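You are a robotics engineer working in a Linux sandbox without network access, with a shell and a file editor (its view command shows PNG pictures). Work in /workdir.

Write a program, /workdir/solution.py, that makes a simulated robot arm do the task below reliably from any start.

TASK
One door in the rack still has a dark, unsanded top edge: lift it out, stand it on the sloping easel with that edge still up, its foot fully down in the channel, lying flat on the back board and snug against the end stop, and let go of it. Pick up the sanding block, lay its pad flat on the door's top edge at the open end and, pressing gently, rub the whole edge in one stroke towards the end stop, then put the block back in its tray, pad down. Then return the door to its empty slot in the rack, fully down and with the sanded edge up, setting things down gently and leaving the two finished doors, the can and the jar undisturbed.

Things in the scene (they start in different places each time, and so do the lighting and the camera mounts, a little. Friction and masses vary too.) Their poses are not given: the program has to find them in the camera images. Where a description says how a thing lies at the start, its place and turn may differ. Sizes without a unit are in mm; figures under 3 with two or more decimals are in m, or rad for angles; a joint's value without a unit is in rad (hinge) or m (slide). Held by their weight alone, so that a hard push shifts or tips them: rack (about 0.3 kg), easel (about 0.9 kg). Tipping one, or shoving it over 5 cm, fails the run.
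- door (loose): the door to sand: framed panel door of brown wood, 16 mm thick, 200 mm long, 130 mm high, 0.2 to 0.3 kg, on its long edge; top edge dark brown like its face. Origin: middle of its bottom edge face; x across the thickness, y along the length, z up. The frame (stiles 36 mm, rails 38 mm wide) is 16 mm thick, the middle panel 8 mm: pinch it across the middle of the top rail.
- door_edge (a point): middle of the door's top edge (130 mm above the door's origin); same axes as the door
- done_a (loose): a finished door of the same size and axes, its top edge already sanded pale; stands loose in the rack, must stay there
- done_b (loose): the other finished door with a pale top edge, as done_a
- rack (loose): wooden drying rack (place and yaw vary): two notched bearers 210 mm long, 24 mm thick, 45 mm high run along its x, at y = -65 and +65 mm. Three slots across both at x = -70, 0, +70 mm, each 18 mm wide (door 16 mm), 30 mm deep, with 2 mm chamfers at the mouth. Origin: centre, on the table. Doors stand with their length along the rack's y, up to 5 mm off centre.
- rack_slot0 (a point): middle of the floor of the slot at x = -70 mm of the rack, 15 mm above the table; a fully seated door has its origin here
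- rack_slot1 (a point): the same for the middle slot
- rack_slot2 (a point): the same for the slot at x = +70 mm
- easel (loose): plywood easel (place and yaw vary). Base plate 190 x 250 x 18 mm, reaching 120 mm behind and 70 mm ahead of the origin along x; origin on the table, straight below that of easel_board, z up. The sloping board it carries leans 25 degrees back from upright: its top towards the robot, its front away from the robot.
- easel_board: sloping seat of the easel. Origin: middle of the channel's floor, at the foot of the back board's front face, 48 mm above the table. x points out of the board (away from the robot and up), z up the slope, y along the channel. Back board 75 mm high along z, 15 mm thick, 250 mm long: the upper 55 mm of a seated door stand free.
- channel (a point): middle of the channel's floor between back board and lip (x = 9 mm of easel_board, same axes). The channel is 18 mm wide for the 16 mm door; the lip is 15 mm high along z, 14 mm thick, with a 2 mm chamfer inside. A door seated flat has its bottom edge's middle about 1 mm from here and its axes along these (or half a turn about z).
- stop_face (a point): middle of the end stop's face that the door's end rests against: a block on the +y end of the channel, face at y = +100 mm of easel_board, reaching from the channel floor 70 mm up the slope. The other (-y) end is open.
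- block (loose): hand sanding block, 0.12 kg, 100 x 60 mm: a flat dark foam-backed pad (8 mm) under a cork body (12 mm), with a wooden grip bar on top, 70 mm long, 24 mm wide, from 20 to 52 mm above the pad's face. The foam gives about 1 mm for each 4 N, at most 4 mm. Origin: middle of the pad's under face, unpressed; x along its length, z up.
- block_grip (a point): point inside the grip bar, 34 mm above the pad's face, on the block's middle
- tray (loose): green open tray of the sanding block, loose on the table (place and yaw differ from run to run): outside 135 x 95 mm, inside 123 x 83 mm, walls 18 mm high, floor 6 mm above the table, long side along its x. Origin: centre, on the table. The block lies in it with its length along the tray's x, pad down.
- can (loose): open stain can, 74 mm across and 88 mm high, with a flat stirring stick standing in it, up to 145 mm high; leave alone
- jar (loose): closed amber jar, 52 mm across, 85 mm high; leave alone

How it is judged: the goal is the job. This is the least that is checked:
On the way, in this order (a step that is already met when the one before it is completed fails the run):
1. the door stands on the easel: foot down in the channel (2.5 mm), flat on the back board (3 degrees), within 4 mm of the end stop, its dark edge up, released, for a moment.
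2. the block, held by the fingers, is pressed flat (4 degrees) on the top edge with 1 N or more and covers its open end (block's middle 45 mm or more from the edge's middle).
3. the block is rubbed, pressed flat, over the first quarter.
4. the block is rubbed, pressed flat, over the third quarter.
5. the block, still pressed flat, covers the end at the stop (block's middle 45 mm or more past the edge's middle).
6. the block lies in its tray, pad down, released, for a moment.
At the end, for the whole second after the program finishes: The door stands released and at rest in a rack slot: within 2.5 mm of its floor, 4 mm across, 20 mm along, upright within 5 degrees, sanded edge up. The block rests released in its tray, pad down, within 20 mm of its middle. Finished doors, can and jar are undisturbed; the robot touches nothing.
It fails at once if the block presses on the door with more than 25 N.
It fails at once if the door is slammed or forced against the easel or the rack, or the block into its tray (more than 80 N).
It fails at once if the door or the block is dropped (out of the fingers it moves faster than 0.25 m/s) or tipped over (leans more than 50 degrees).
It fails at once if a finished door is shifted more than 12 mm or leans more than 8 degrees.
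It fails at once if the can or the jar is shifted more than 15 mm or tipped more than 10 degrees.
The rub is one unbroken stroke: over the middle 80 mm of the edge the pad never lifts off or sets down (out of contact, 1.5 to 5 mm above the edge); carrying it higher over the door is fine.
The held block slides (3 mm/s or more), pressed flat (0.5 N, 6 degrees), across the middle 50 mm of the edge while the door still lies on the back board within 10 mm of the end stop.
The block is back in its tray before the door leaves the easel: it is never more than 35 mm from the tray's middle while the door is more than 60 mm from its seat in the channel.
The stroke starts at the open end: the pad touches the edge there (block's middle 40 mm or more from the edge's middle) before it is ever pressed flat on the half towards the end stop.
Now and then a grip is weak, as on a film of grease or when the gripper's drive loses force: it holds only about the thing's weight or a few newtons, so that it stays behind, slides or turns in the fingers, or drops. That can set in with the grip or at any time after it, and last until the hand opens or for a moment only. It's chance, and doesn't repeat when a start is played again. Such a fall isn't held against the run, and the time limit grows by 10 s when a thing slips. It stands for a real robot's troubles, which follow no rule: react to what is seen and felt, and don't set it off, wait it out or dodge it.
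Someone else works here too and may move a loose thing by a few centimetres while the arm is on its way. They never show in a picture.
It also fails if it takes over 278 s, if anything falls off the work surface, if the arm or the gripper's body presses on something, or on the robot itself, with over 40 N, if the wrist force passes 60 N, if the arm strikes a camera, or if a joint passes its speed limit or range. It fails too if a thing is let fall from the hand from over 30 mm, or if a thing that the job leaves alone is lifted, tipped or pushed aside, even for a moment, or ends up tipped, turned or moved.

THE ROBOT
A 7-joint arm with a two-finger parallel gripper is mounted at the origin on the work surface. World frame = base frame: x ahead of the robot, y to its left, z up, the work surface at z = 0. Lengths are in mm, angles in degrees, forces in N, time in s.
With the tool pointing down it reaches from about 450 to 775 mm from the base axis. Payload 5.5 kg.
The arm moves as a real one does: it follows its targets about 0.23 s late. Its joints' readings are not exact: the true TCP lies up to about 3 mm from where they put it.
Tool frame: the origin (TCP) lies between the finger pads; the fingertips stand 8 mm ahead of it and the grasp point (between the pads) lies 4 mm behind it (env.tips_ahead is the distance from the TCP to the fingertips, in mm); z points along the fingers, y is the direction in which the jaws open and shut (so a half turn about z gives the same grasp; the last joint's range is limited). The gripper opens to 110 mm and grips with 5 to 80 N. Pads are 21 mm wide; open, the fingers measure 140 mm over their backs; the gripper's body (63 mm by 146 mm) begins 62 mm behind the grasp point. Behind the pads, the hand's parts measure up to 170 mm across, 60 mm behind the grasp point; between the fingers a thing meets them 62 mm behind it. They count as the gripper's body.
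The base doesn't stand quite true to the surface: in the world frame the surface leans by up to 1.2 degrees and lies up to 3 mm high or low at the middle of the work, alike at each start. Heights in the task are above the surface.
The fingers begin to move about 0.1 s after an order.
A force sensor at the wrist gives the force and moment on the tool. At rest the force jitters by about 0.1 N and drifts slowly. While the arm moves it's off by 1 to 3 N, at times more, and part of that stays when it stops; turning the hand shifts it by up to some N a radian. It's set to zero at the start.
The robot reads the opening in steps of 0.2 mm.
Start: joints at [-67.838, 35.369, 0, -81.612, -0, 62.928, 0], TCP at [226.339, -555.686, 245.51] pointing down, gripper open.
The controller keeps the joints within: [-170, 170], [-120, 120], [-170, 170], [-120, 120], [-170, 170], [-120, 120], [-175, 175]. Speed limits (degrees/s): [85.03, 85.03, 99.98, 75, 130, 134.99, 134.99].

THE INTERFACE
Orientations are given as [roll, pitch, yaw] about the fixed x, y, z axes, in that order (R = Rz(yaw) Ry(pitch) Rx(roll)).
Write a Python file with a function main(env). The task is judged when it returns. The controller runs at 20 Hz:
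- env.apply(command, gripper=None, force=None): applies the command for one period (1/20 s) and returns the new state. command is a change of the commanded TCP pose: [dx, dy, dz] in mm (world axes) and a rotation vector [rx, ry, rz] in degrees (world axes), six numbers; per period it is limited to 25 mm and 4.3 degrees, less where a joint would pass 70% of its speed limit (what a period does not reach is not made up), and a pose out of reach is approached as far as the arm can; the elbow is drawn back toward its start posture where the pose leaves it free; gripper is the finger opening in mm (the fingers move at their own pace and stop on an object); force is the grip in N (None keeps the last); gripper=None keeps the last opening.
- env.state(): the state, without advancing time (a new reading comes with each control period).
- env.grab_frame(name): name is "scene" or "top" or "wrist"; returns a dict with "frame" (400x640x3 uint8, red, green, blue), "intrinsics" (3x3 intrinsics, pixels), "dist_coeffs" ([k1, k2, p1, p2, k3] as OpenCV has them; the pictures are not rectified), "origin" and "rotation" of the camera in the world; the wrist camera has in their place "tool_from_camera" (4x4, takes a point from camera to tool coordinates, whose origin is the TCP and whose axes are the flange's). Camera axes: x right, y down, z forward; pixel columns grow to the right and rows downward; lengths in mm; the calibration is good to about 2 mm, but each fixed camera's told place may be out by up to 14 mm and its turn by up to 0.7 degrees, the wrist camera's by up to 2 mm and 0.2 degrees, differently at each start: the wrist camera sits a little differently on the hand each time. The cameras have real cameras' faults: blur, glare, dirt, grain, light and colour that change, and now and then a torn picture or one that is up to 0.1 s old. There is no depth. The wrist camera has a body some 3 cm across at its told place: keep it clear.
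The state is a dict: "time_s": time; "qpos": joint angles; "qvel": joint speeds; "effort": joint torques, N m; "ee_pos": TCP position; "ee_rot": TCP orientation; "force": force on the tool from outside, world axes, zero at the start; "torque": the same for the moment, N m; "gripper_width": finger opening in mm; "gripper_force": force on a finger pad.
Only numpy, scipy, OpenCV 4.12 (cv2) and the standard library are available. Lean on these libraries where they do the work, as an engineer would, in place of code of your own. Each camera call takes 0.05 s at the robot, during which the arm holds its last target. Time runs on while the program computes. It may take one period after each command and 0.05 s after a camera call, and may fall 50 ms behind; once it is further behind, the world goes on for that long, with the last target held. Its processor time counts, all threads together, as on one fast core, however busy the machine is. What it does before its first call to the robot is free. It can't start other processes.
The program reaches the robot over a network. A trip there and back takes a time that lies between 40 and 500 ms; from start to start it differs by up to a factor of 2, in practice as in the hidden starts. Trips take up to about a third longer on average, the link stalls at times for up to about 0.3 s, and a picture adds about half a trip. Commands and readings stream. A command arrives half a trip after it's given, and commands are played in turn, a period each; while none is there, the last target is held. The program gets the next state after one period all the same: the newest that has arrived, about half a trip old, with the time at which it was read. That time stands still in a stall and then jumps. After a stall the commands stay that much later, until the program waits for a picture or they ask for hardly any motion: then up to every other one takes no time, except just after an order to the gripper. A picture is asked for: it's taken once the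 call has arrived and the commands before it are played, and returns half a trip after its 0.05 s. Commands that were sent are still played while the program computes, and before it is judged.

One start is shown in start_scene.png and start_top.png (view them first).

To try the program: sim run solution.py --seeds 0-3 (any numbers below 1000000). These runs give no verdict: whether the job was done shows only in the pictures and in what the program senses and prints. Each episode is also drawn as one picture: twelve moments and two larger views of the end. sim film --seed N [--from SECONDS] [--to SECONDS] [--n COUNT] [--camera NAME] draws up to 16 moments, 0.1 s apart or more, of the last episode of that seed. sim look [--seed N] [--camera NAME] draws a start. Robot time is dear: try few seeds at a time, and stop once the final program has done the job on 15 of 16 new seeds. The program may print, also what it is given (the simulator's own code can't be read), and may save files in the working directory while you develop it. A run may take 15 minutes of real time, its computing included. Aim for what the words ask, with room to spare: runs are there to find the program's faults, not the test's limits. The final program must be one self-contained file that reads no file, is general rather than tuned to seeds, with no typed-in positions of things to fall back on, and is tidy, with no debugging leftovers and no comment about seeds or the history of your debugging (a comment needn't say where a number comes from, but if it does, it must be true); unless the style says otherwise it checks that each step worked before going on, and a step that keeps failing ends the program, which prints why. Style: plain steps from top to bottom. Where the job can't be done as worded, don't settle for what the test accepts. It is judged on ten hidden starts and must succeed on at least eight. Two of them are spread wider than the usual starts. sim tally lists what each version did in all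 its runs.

View /workdir/start_scene.png

View /workdir/start_top.png

```bash
cd /workdir; ls -la; sim --help; sim run --help; sim film --help; sim look --help; nproc; python3 -c "import cv2,scipy,numpy;print(cv2.__version__,scipy.__version__,numpy.__version__)"
```

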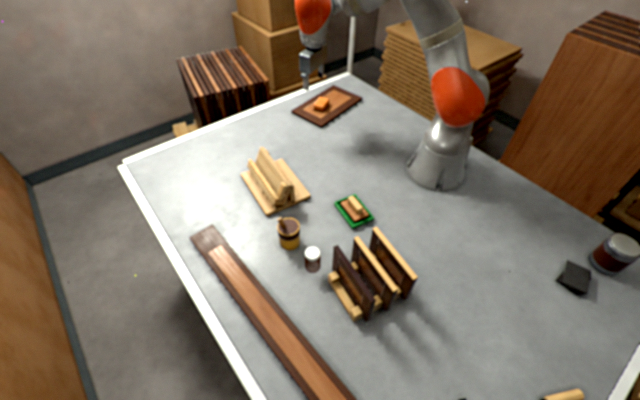

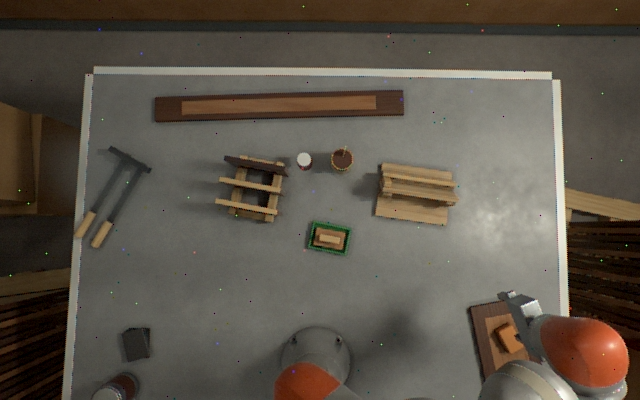

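```text
total 704
drwxr-xr-x  3 agent agent   4096 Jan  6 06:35 .
drwxr-xr-x 23 root  root    4096 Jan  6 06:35 ..
drwxr-xr-x  2 agent agent   4096 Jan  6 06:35 pics
-rw-r--r--  1 agent agent 358226 Jan  1  1970 start_scene.png
-rw-r--r--  1 agent agent 345717 Jan  1  1970 start_top.png
usage: sim [-h] {run,look,film,tally} ...

positional arguments:
  {run,look,film,tally}

options:
  -h, --help            show this help message and exit
usage: sim run [-h] [--seeds SEEDS] [--film] program

positional arguments:
  program

options:
  -h, --help     show this help message and exit
  --seeds SEEDS
  --film
usage: sim film [-h] [--seed SEED] [--from START] [--to STOP] [--n N]
                [--camera CAMERA]

options:
  -h, --help       show this help message and exit
  --seed SEED
  --from START
  --to STOP
  --n N
  --camera CAMERA
usage: sim look [-h] [--seed SEED] [--camera CAMERA]

options:
  -h, --help       show this help message and exit
  --seed SEED
  --camera CAMERA
4
4.12.0 1.16.1 2.3.5
```

```bash
cd /workdir; for s in 0 1 2 3 4 5 6 7; do sim look --seed $s --camera top; done; sim look --seed 0 --camera wrist; sim look --seed 0; ls -la pics; sim tally; python3 -c "import matplotlib" ; pip list 2>/dev/null
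```

```text
picture: /workdir/pics/look_1.png
picture: /workdir/pics/look_2.png
picture: /workdir/pics/look_3.png
picture: /workdir/pics/look_4.png
picture: /workdir/pics/look_5.png
picture: /workdir/pics/look_6.png
picture: /workdir/pics/look_7.png
picture: /workdir/pics/look_8.png
picture: /workdir/pics/look_9.png
picture: /workdir/pics/look_10.png
total 3524
drwxr-xr-x 2 agent agent   4096 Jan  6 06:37 .
drwxr-xr-x 3 agent agent   4096 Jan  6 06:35 ..
-rw-r--r-- 1 agent agent 312103 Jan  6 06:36 look_1.png
-rw-r--r-- 1 agent agent 364409 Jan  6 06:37 look_10.png
-rw-r--r-- 1 agent agent 333343 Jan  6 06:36 look_2.png
-rw-r--r-- 1 agent agent 439300 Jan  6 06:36 look_3.png
-rw-r--r-- 1 agent agent 342857 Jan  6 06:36 look_4.png
-rw-r--r-- 1 agent agent 316314 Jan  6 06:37 look_5.png
-rw-r--r-- 1 agent agent 327401 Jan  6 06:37 look_6.png
-rw-r--r-- 1 agent agent 440640 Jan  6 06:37 look_7.png
-rw-r--r-- 1 agent agent 318544 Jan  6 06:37 look_8.png
-rw-r--r-- 1 agent agent 388888 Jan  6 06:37 look_9.png
no runs yet
Traceback (most recent call last):
  File "<string>", line 1, in <module>
    import matplotlib
ModuleNotFoundError: No module named 'matplotlib'
```

```bash
cd /workdir; python3 -c "
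import cv2,numpy as np
I=[cv2.imread(f'pics/look_{i}.png') for i in range(1,11)]
print([i.shape for i in I])
cv2.imwrite('m.png',np.vstack([np.hstack(I[i:i+2]) for i in range(0,10,2)]))"
```

View /workdir/m.png

```text
[(400, 640, 3), (400, 640, 3), (400, 640, 3), (400, 640, 3), (400, 640, 3), (400, 640, 3), (400, 640, 3), (400, 640, 3), (400, 640, 3), (400, 640, 3)]
```

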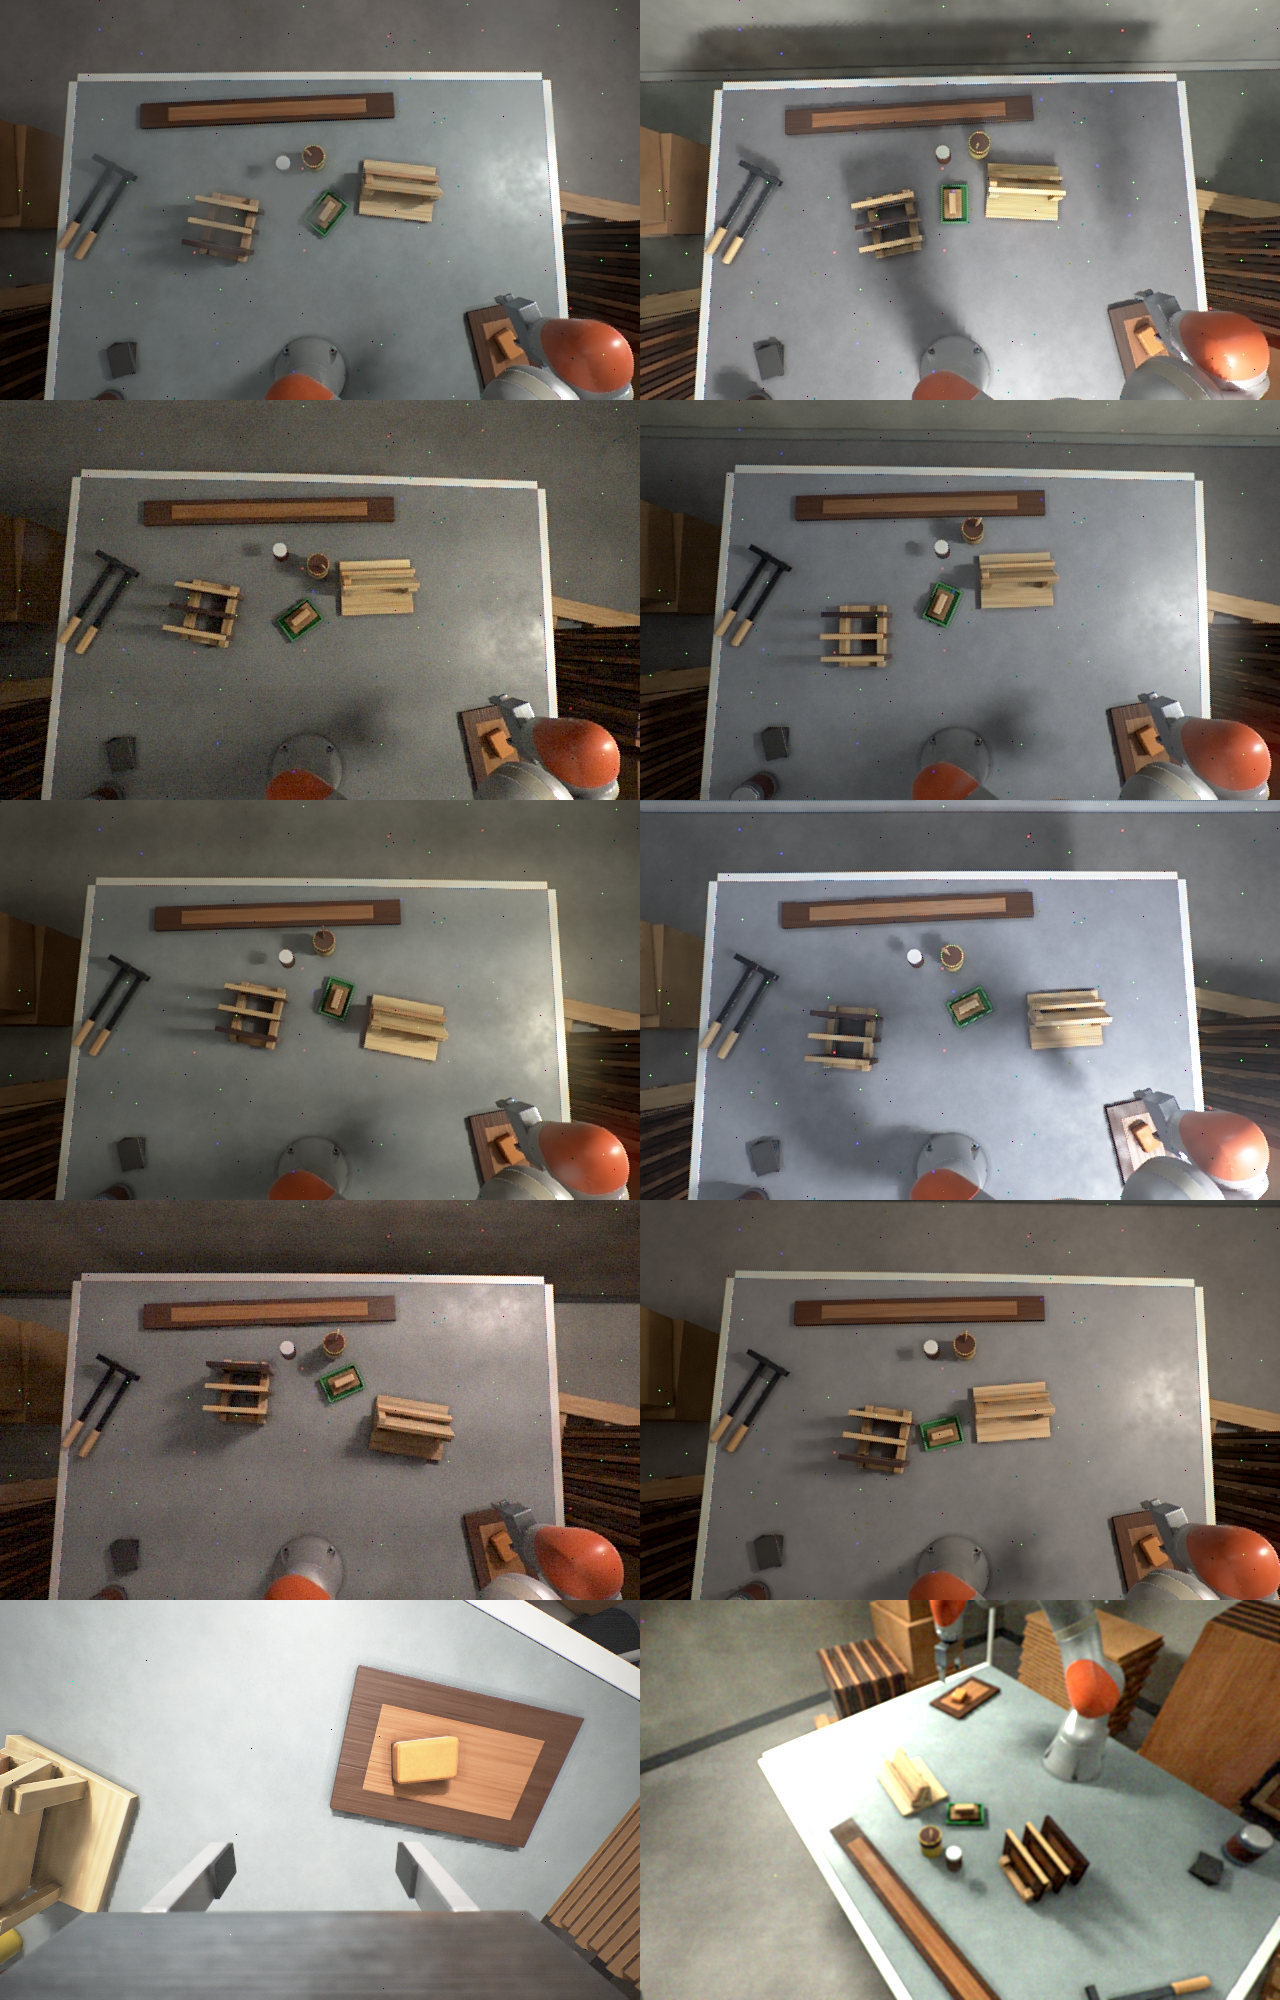

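```bash
cd /workdir; mkdir -p d; cat > p0.py <<'E'
import numpy as np, pickle, time
def main(env):
    np.set_printoptions(precision=4,suppress=True)
    s=env.state(); print(s, env.tips_ahead, [a for a in dir(env) if not a.startswith('_')])
    o={}
    for n in ['top','scene','wrist']:
        f=env.grab_frame(n); o[n]=f
        print(n,{k:v for k,v in f.items() if k!='frame'}, env.state()['time_s'])
    for i in range(25):
        s=env.apply([0,0,5 if i<8 else 0,0,0,0]); print(s['time_s'],s['ee_pos'],s['force'])
    pickle.dump(o,open('d/p0.pkl','wb'))
E
time sim run p0.py --seeds 0; ls d pics
```

```text
seed 0: ran (3.81 s)
  peaks (forces smoothed over 0.04 s; joint_speed as a share of its limit): {'wrist_N': 0.92, 'joint_speed': 0.08}
  printed:
    {'time_s': 0.0, 'qpos': array([-67.8396,  35.3679,   0.0026, -81.6116,  -0.    ,  62.9244,
             0.0026]), 'qvel': array([-0.2214, -0.0846, -0.1835, -0.011 ,  0.1192,  0.3207,  0.0364]), 'effort': array([  0.9344, -59.9318,  -0.0562,  24.733 ,  -0.603 ,  -0.0017,
             0.0124]), 'ee_pos': array([ 226.3577, -555.7025,  245.5214]), 'ee_rot': array([179.9985,   0.0961, 112.16  ]), 'force': array([0., 0., 0.]), 'torque': array([-0.0015, -0.0009, -0.0022]), 'gripper_force': 0.0, 'gripper_width': 110.432} 8.0 ['Unreachable', 'apply', 'grab_frame', 'state', 'tips_ahead']
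    top {'intrinsics': array([[360.0944,   0.    , 323.3778],
           [  0.    , 359.6389, 199.7389],
           [  0.    ,   0.    ,   1.    ]]), 'dist_coeffs': array([-0.0562,  0.0644,  0.0006,  0.0008, -0.0208]), 'origin': array([ 478.3248,  -39.7537, 1245.9488]), 'rotation': array([-174.9657,   -0.3268,  -90.7434])} 0.2667
    scene {'intrinsics': array([[334.    ,   0.    , 323.2143],
           [  0.    , 334.    , 206.9286],
           [  0.    ,   0.    ,   1.    ]]), 'dist_coeffs': array([-0.0299,  0.    ,  0.    ,  0.    ,  0.    ]), 'origin': array([1027.2162,  526.8019,  979.4666]), 'rotation': array([-140.2065,   -1.3148,  141.2063])} 0.65
    wrist {'intrinsics': array([[224.6333,   0.    , 324.1333],
           [  0.    , 240.3333, 205.9333],
           [  0.    ,   0.    ,   1.    ]]), 'dist_coeffs': array([0., 0., 0., 0., 0.]), 'tool_from_camera': array([[  -0.0005,    0.9574,    0.2888,  -73.6931],
           [  -1.    ,   -0.0004,   -0.0004,   -7.2328],
           [  -0.0003,   -0.2888,    0.9574, -130.2565],
           [   0.    ,    0.    ,    0.    ,    1.    ]])} 1.025
    1.0667 [ 226.2914 -555.6949  245.4935] [-0.0021  0.04   -0.0037]
    1.125 [ 226.3565 -555.6872  245.5053] [-0.0715 -0.0245  0.0045]
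    1.175 [ 226.3229 -555.6636  245.5074] [ 0.0094 -0.106  -0.0856]
    1.225 [ 226.3472 -555.6669  245.4926] [ 0.0263 -0.0245  0.0888]
    1.275 [ 226.3583 -555.6893  245.5246] [ 0.0136 -0.0196  0.0058]
    1.325 [ 226.3369 -555.6846  245.5908] [-0.1175 -0.0075 -0.7273]
    1.375 [ 226.3209 -555.6277  246.3187] [-0.023   0.4069 -1.3899]
    1.425 [ 226.3153 -555.625   248.0611] [ 0.0302  0.0741 -1.6211]
    1.475 [ 226.2995 -555.6362  250.7534] [ 0.0173  0.189  -0.6416]
    1.525 [ 226.3424 -555.6977  254.1358] [-0.3824  0.445  -0.406 ]
    1.575 [ 226.3688 -555.7177  257.9941] [-0.3995  0.2916 -0.4223]
    1.6167 [ 226.3529 -555.7464  261.3893] [-0.2154  0.5408 -0.0538]
    1.675 [ 226.3548 -555.7568  266.418 ] [-0.1808 -0.1477 -0.451 ]
    1.7167 [ 226.3969 -555.749   270.1429] [ 0.2062  0.8358 -0.0725]
    1.7667 [ 226.4061 -555.8225  274.3618] [-0.1787  0.911   0.1828]
    1.825 [ 226.3767 -555.8488  278.2085] [0.0388 0.1151 0.8016]
    1.875 [ 226.4122 -555.8463  280.57  ] [0.0543 0.0527 0.5187]
    1.925 [ 226.3908 -555.7753  282.1346] [0.4687 0.2569 0.2481]
    1.975 [ 226.3751 -555.7591  283.265 ] [ 0.024  -0.0839  0.1085]
    2.025 [ 226.3556 -555.7568  284.0198] [ 0.0846  0.3006 -0.1399]
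    2.075 [ 226.3596 -555.7331  284.5481] [ 0.0163  0.1327 -0.2433]
    2.1167 [ 226.3494 -555.7052  284.8045] [-0.1651  0.1388 -0.0726]
    2.175 [ 226.3659 -555.6948  285.0938] [-0.197   0.1829 -0.3134]
    2.225 [ 226.3501 -555.6828  285.2383] [-0.1837  0.2284 -0.2526]
    2.275 [ 226.3556 -555.6741  285.3205] [-0.0707  0.3571 -0.2782]
seed 0 drawn, picture: /workdir/pics/film_1_0.png
1 run
d:
p0.pkl

pics:
film_1_0.png
look_1.png
look_10.png
look_2.png
look_3.png
look_4.png
look_5.png
look_6.png
look_7.png
look_8.png
look_9.png

real	0m16.192s
user	0m0.048s
sys	0m0.016s
```

```bash
cd /workdir; cat > t0.py <<'E'
import pickle,cv2,numpy as np
from scipy.spatial.transform import Rotation as Ro
o=pickle.load(open('d/p0.pkl','rb'));f=o['top']
R=Ro.from_euler('xyz',f['rotation'],degrees=True).as_matrix()
def bp(u,v,z):
    x=cv2.undistortPoints(np.array([[[u,v]]],float),f['intrinsics'],f['dist_coeffs'])[0,0]
    d=R@[x[0],x[1],1];return f['origin']+d*(z-f['origin'][2])/d[2]
for n,a in dict(rack=(230,228,45),tray=(328,214,18),e1=(360,215,18),e2=(434,222,18),e3=(364,160,18),can=(314,156,88),jar=(283,162,85)).items(): print(n,bp(*a))
cv2.imwrite('m.png',cv2.resize(f['frame'][120:300,150:470,::-1],None,fx=4,fy=4,interpolation=cv2.INTER_CUBIC))
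E
python3 t0.py
```

View /workdir/m.png

```text
rack [493.26371337 264.6134735   45.        ]
tray [537.30135883 -63.29382516  18.        ]
e1 [ 532.48132639 -172.49483096   18.        ]
e2 [ 505.10138646 -426.00394098   18.        ]
e3 [ 723.00869117 -190.6316384    18.        ]
can [724.20940637 -18.90313824  88.        ]
jar [706.19297395  82.73482973  85.        ]
```

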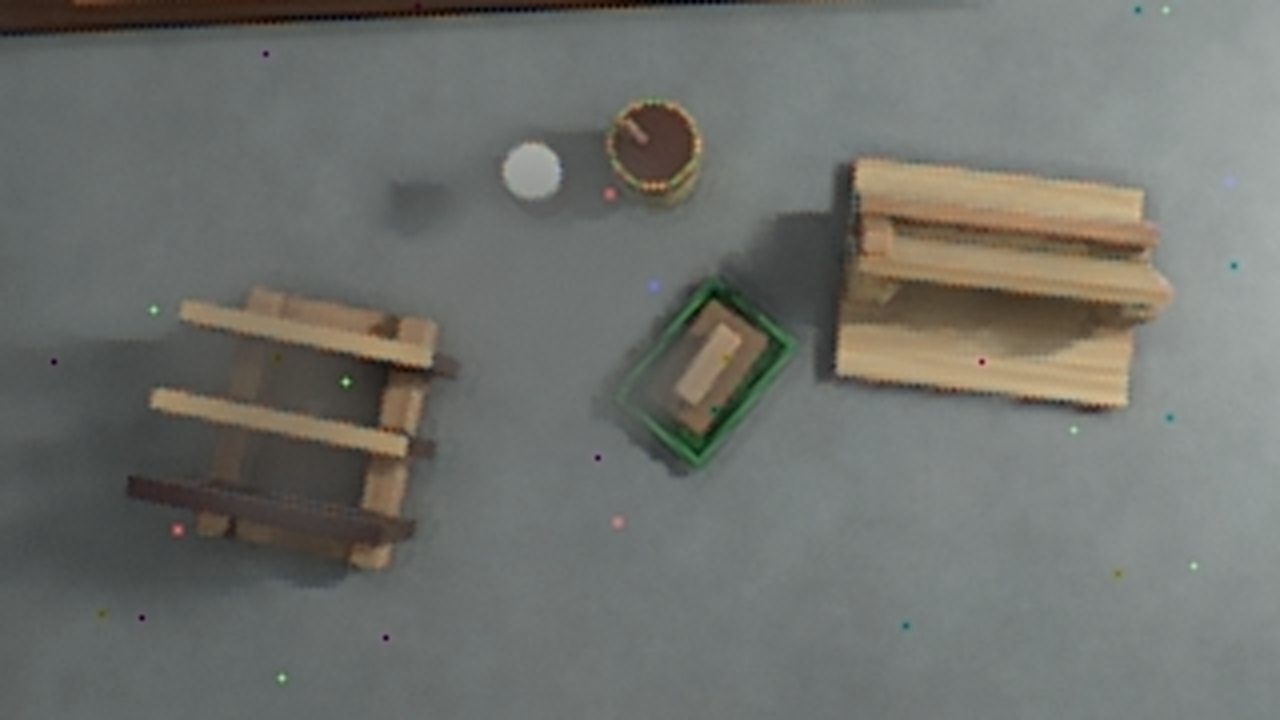

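```bash
cd /workdir; cat > p1.py <<'E'
import numpy as np, pickle, time
from scipy.spatial.transform import Rotation as Ro
def E(a): return Ro.from_euler('xyz',a,degrees=True)
def main(env):
    np.set_printoptions(precision=2,suppress=True)
    s=env.state(); C=[np.array(s['ee_pos']),E(s['ee_rot'])]
    out=[]
    def move(p,R):
        p=np.array(p,float); d=p-C[0]; r=(R*C[1].inv()).as_rotvec(degrees=True)
        n=int(max(np.linalg.norm(d)/200,np.linalg.norm(r)/45,0.5)*1.5*20)
        t=np.linspace(0,1,n+1); k=np.diff(3*t**2-2*t**3)
        for a in k: s=env.apply(list(d*a)+list(r*a))
        for i in range(18): s=env.apply([0]*6)
        C[:]=[p,R]
        f=env.grab_frame('wrist'); s=env.state(); out.append((f,s))
        print(s['time_s'],p,s['ee_pos']-p,(E(s['ee_rot'])*R.inv()).as_rotvec(degrees=True),s['qpos'],s['force'])
    def D(yaw,tilt=0,ey=0): return E([0,0,ey])*E([0,-tilt,0])*E([180,0,yaw])
    move([480,-380,260],D(100))
    move([600,-300,230],D(90,0,-6))
    move([520,-300,240],D(90,25,-6))
    move([620,-290,220],D(180,0,-6))
    move([600,-290,220],D(270,0,-6))
    move([520,-270,240],D(270,25,-6))
    move([540,-60,180],D(225))
    move([540,-60,110],D(150))
    move([500,265,230],D(180))
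    move([500,265,230],D(260))
    move([440,275,190],D(260))
    move([500,265,230],D(170))
    move([500,265,230],D(80))
    pickle.dump(out,open('d/p1.pkl','wb'))
E
time sim run p1.py --seeds 0; python3 -c "
import pickle,cv2,numpy as np
o=pickle.load(open('d/p1.pkl','rb'));I=[f['frame'][...,::-1] for f,s in o]
cv2.imwrite('m.png',np.vstack([np.hstack(I[i:i+2]) for i in range(0,6,2)]))
cv2.imwrite('m2.png',np.vstack([np.hstack([I[a],I[b]]) for a,b in [(6,7),(8,9),(10,12)]]))"
```

View /workdir/m.png

View /workdir/m2.png

```text
seed 0: ran (45.73 s)
  peaks (forces smoothed over 0.04 s; joint_speed as a share of its limit): {'wrist_N': 1.83, 'joint_speed': 0.68}
  printed:
    3.4833 [ 480. -380.  260.] [-0.    0.02 -0.02] [0. 0. 0.] [-38.58  36.08   0.33 -78.12  -0.21  65.81  41.77] [ 0.22 -0.08 -0.11]
    5.875 [ 600. -300.  230.] [-0.02  0.01 -0.01] [ 0. -0.  0.] [-25.85  45.5   -1.32 -66.36   1.02  68.15  68.85] [ 0.41 -0.36  0.01]
    7.975 [ 520. -300.  240.] [ 9.85 -0.06 -1.31] [0.38 2.95 0.06] [-39.52  27.76   7.02 -98.92  12.26  34.54  53.14] [ 0.72 -0.2   0.12]
    12.3417 [ 620. -290.  220.] [ 9.84 -0.04 -1.33] [-2.95  0.4   0.02] [-26.98  48.91   6.61 -62.19  -8.45  68.53 -13.62] [-1.28 -0.39 -0.14]
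    16.625 [ 600. -290.  220.] [ 9.85 -0.07 -1.29] [-0.4  -2.95  0.02] [ -31.55   45.29   10.19  -69.2    -7.13   63.27 -105.48] [-0.95 -2.05 -0.05]
    18.7167 [ 520. -270.  240.] [20.86 -2.79 -4.04] [0.01 0.34 0.04] [ -43.69   27.26   15.75 -102.11    6.23   29.14 -119.94] [-0.83 -2.27 -0.19]
    21.6167 [540. -60. 180.] [20.83 -2.83 -4.02] [0.23 0.24 0.04] [ -4.88  36.57  -2.28 -91.38   1.98  52.35 -52.97] [-1.6  -1.42  0.04]
    25.4083 [540. -60. 110.] [20.83 -2.84 -4.04] [ 0.29 -0.16  0.04] [ -0.26  43.08  -8.88 -93.1    9.12  44.4   16.65] [-1.06  0.27  0.1 ]
    29.5083 [500. 265. 230.] [20.83 -2.8  -4.02] [0.34 0.   0.04] [ 25.44  34.61   1.66 -86.11  -0.74  59.15  27.15] [-1.38 -0.32 -0.01]
    33.6083 [500. 265. 230.] [20.83 -2.78 -4.04] [0.05 0.34 0.05] [ 20.57  35.11   8.9  -85.7   -5.67  59.91 -49.31] [-1.23 -2.19  0.29]
    35.65 [440. 275. 190.] [20.82 -2.8  -4.03] [0.05 0.34 0.05] [ 26.65  32.68   5.14 -96.55  -3.28  51.19 -46.99] [-1.05 -2.18  0.02]
    39.95 [500. 265. 230.] [20.82 -2.84 -4.07] [ 0.33 -0.05  0.04] [ 32.02  34.79  -7.93 -86.16   5.57  59.24  32.61] [-1.31 -0.02  0.08]
    44.325 [500. 265. 230.] [20.82 -2.83 -4.06] [-0.06 -0.33  0.04] [ 34.25  34.93 -10.87 -86.23   7.    59.23 121.7 ] [ 0.51 -0.12  0.07]
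seed 0 drawn, picture: /workdir/pics/film_2_0.png
1 run

real	0m46.507s
user	0m0.031s
sys	0m0.008s
```

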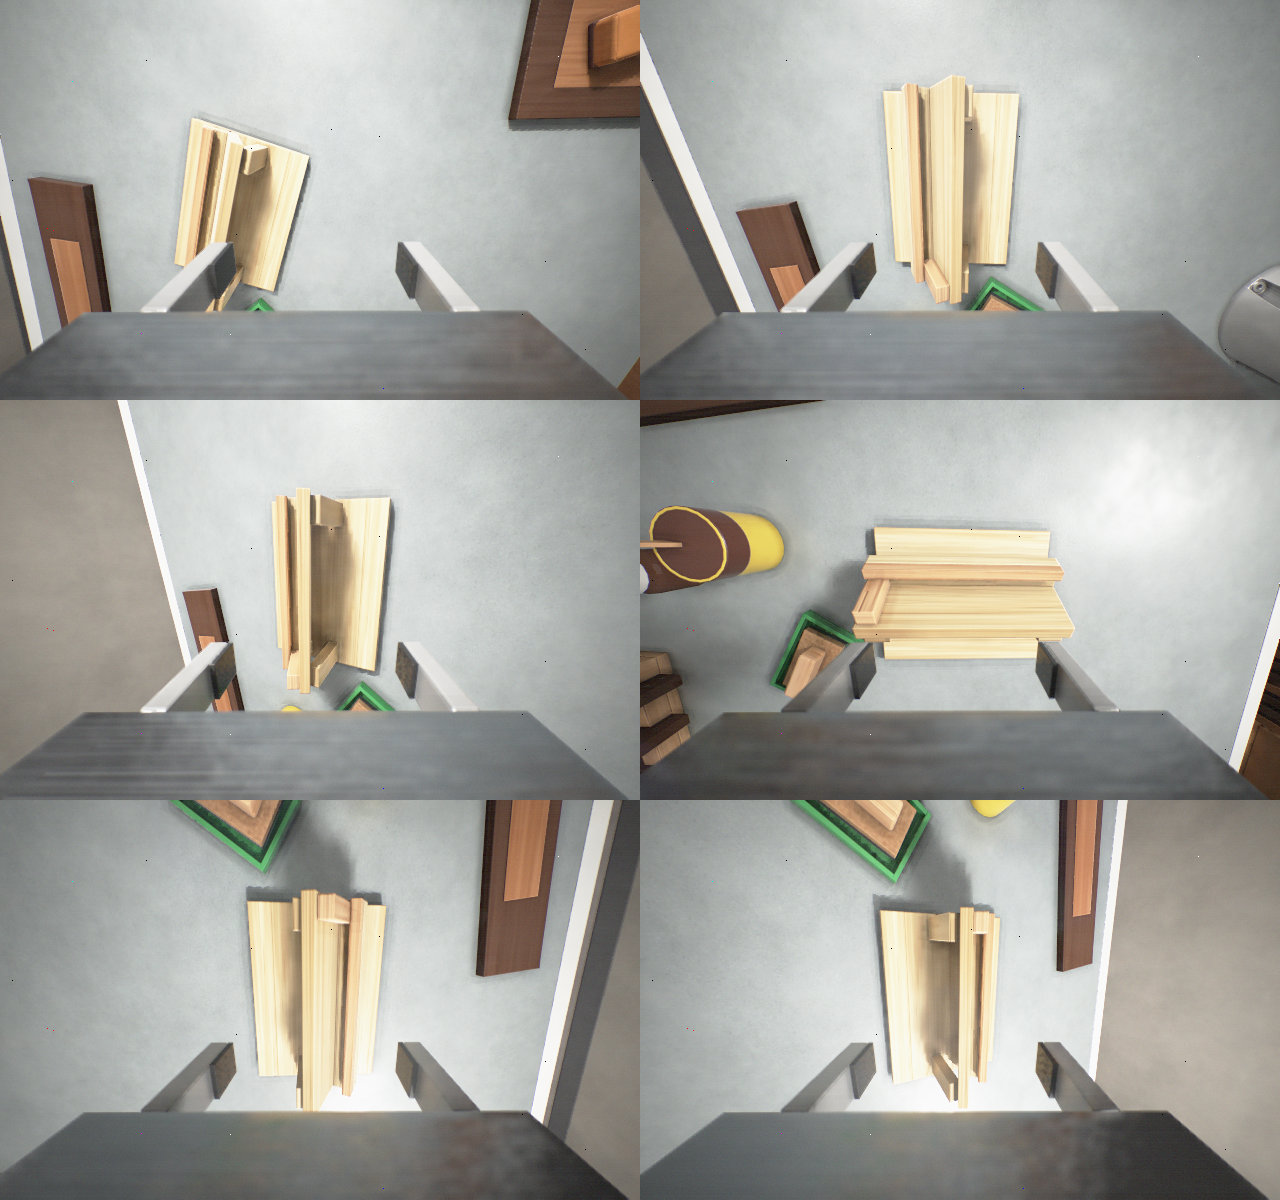

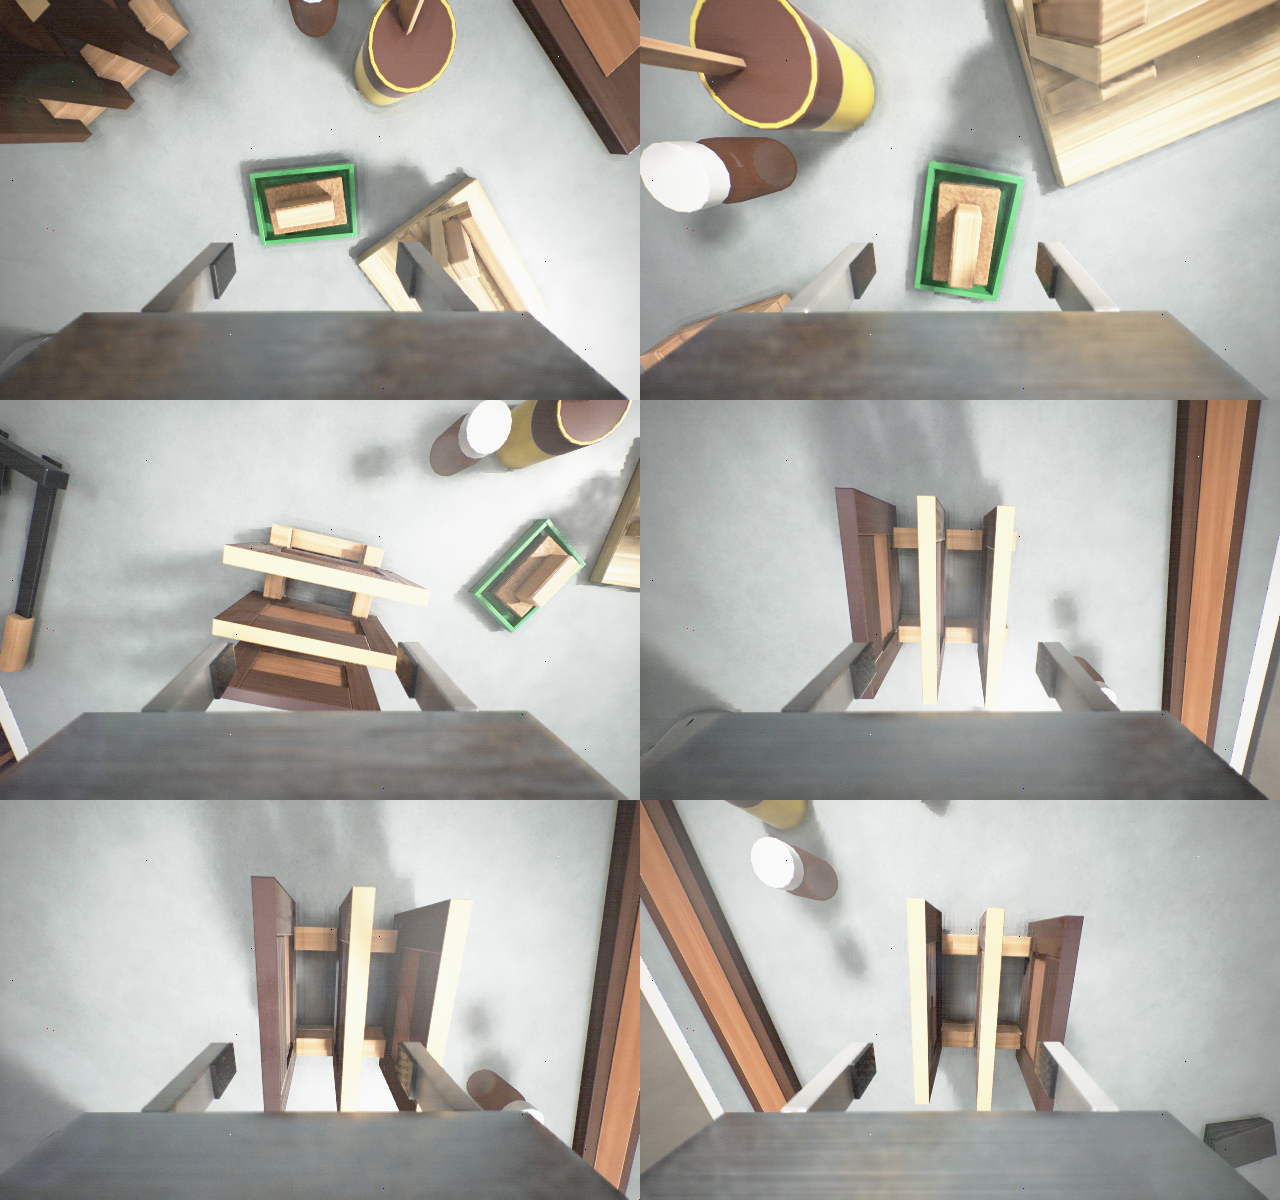

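```bash
cd /workdir; python3 -c "
import pickle,cv2,numpy as np
o=pickle.load(open('d/p1.pkl','rb'));I=[f['frame'][...,::-1] for f,s in o]
def c(i,x,y,w=213,h=260): return cv2.resize(I[i][y:y+h,x:x+w],None,fx=3,fy=3,interpolation=cv2.INTER_CUBIC)
cv2.imwrite('m.png',np.vstack([np.hstack([c(1,210,60),c(2,220,60),c(3,190,60)]),np.hstack([c(4,210,60),c(5,210,60),c(7,220,100)])]))"
```

View /workdir/m.png

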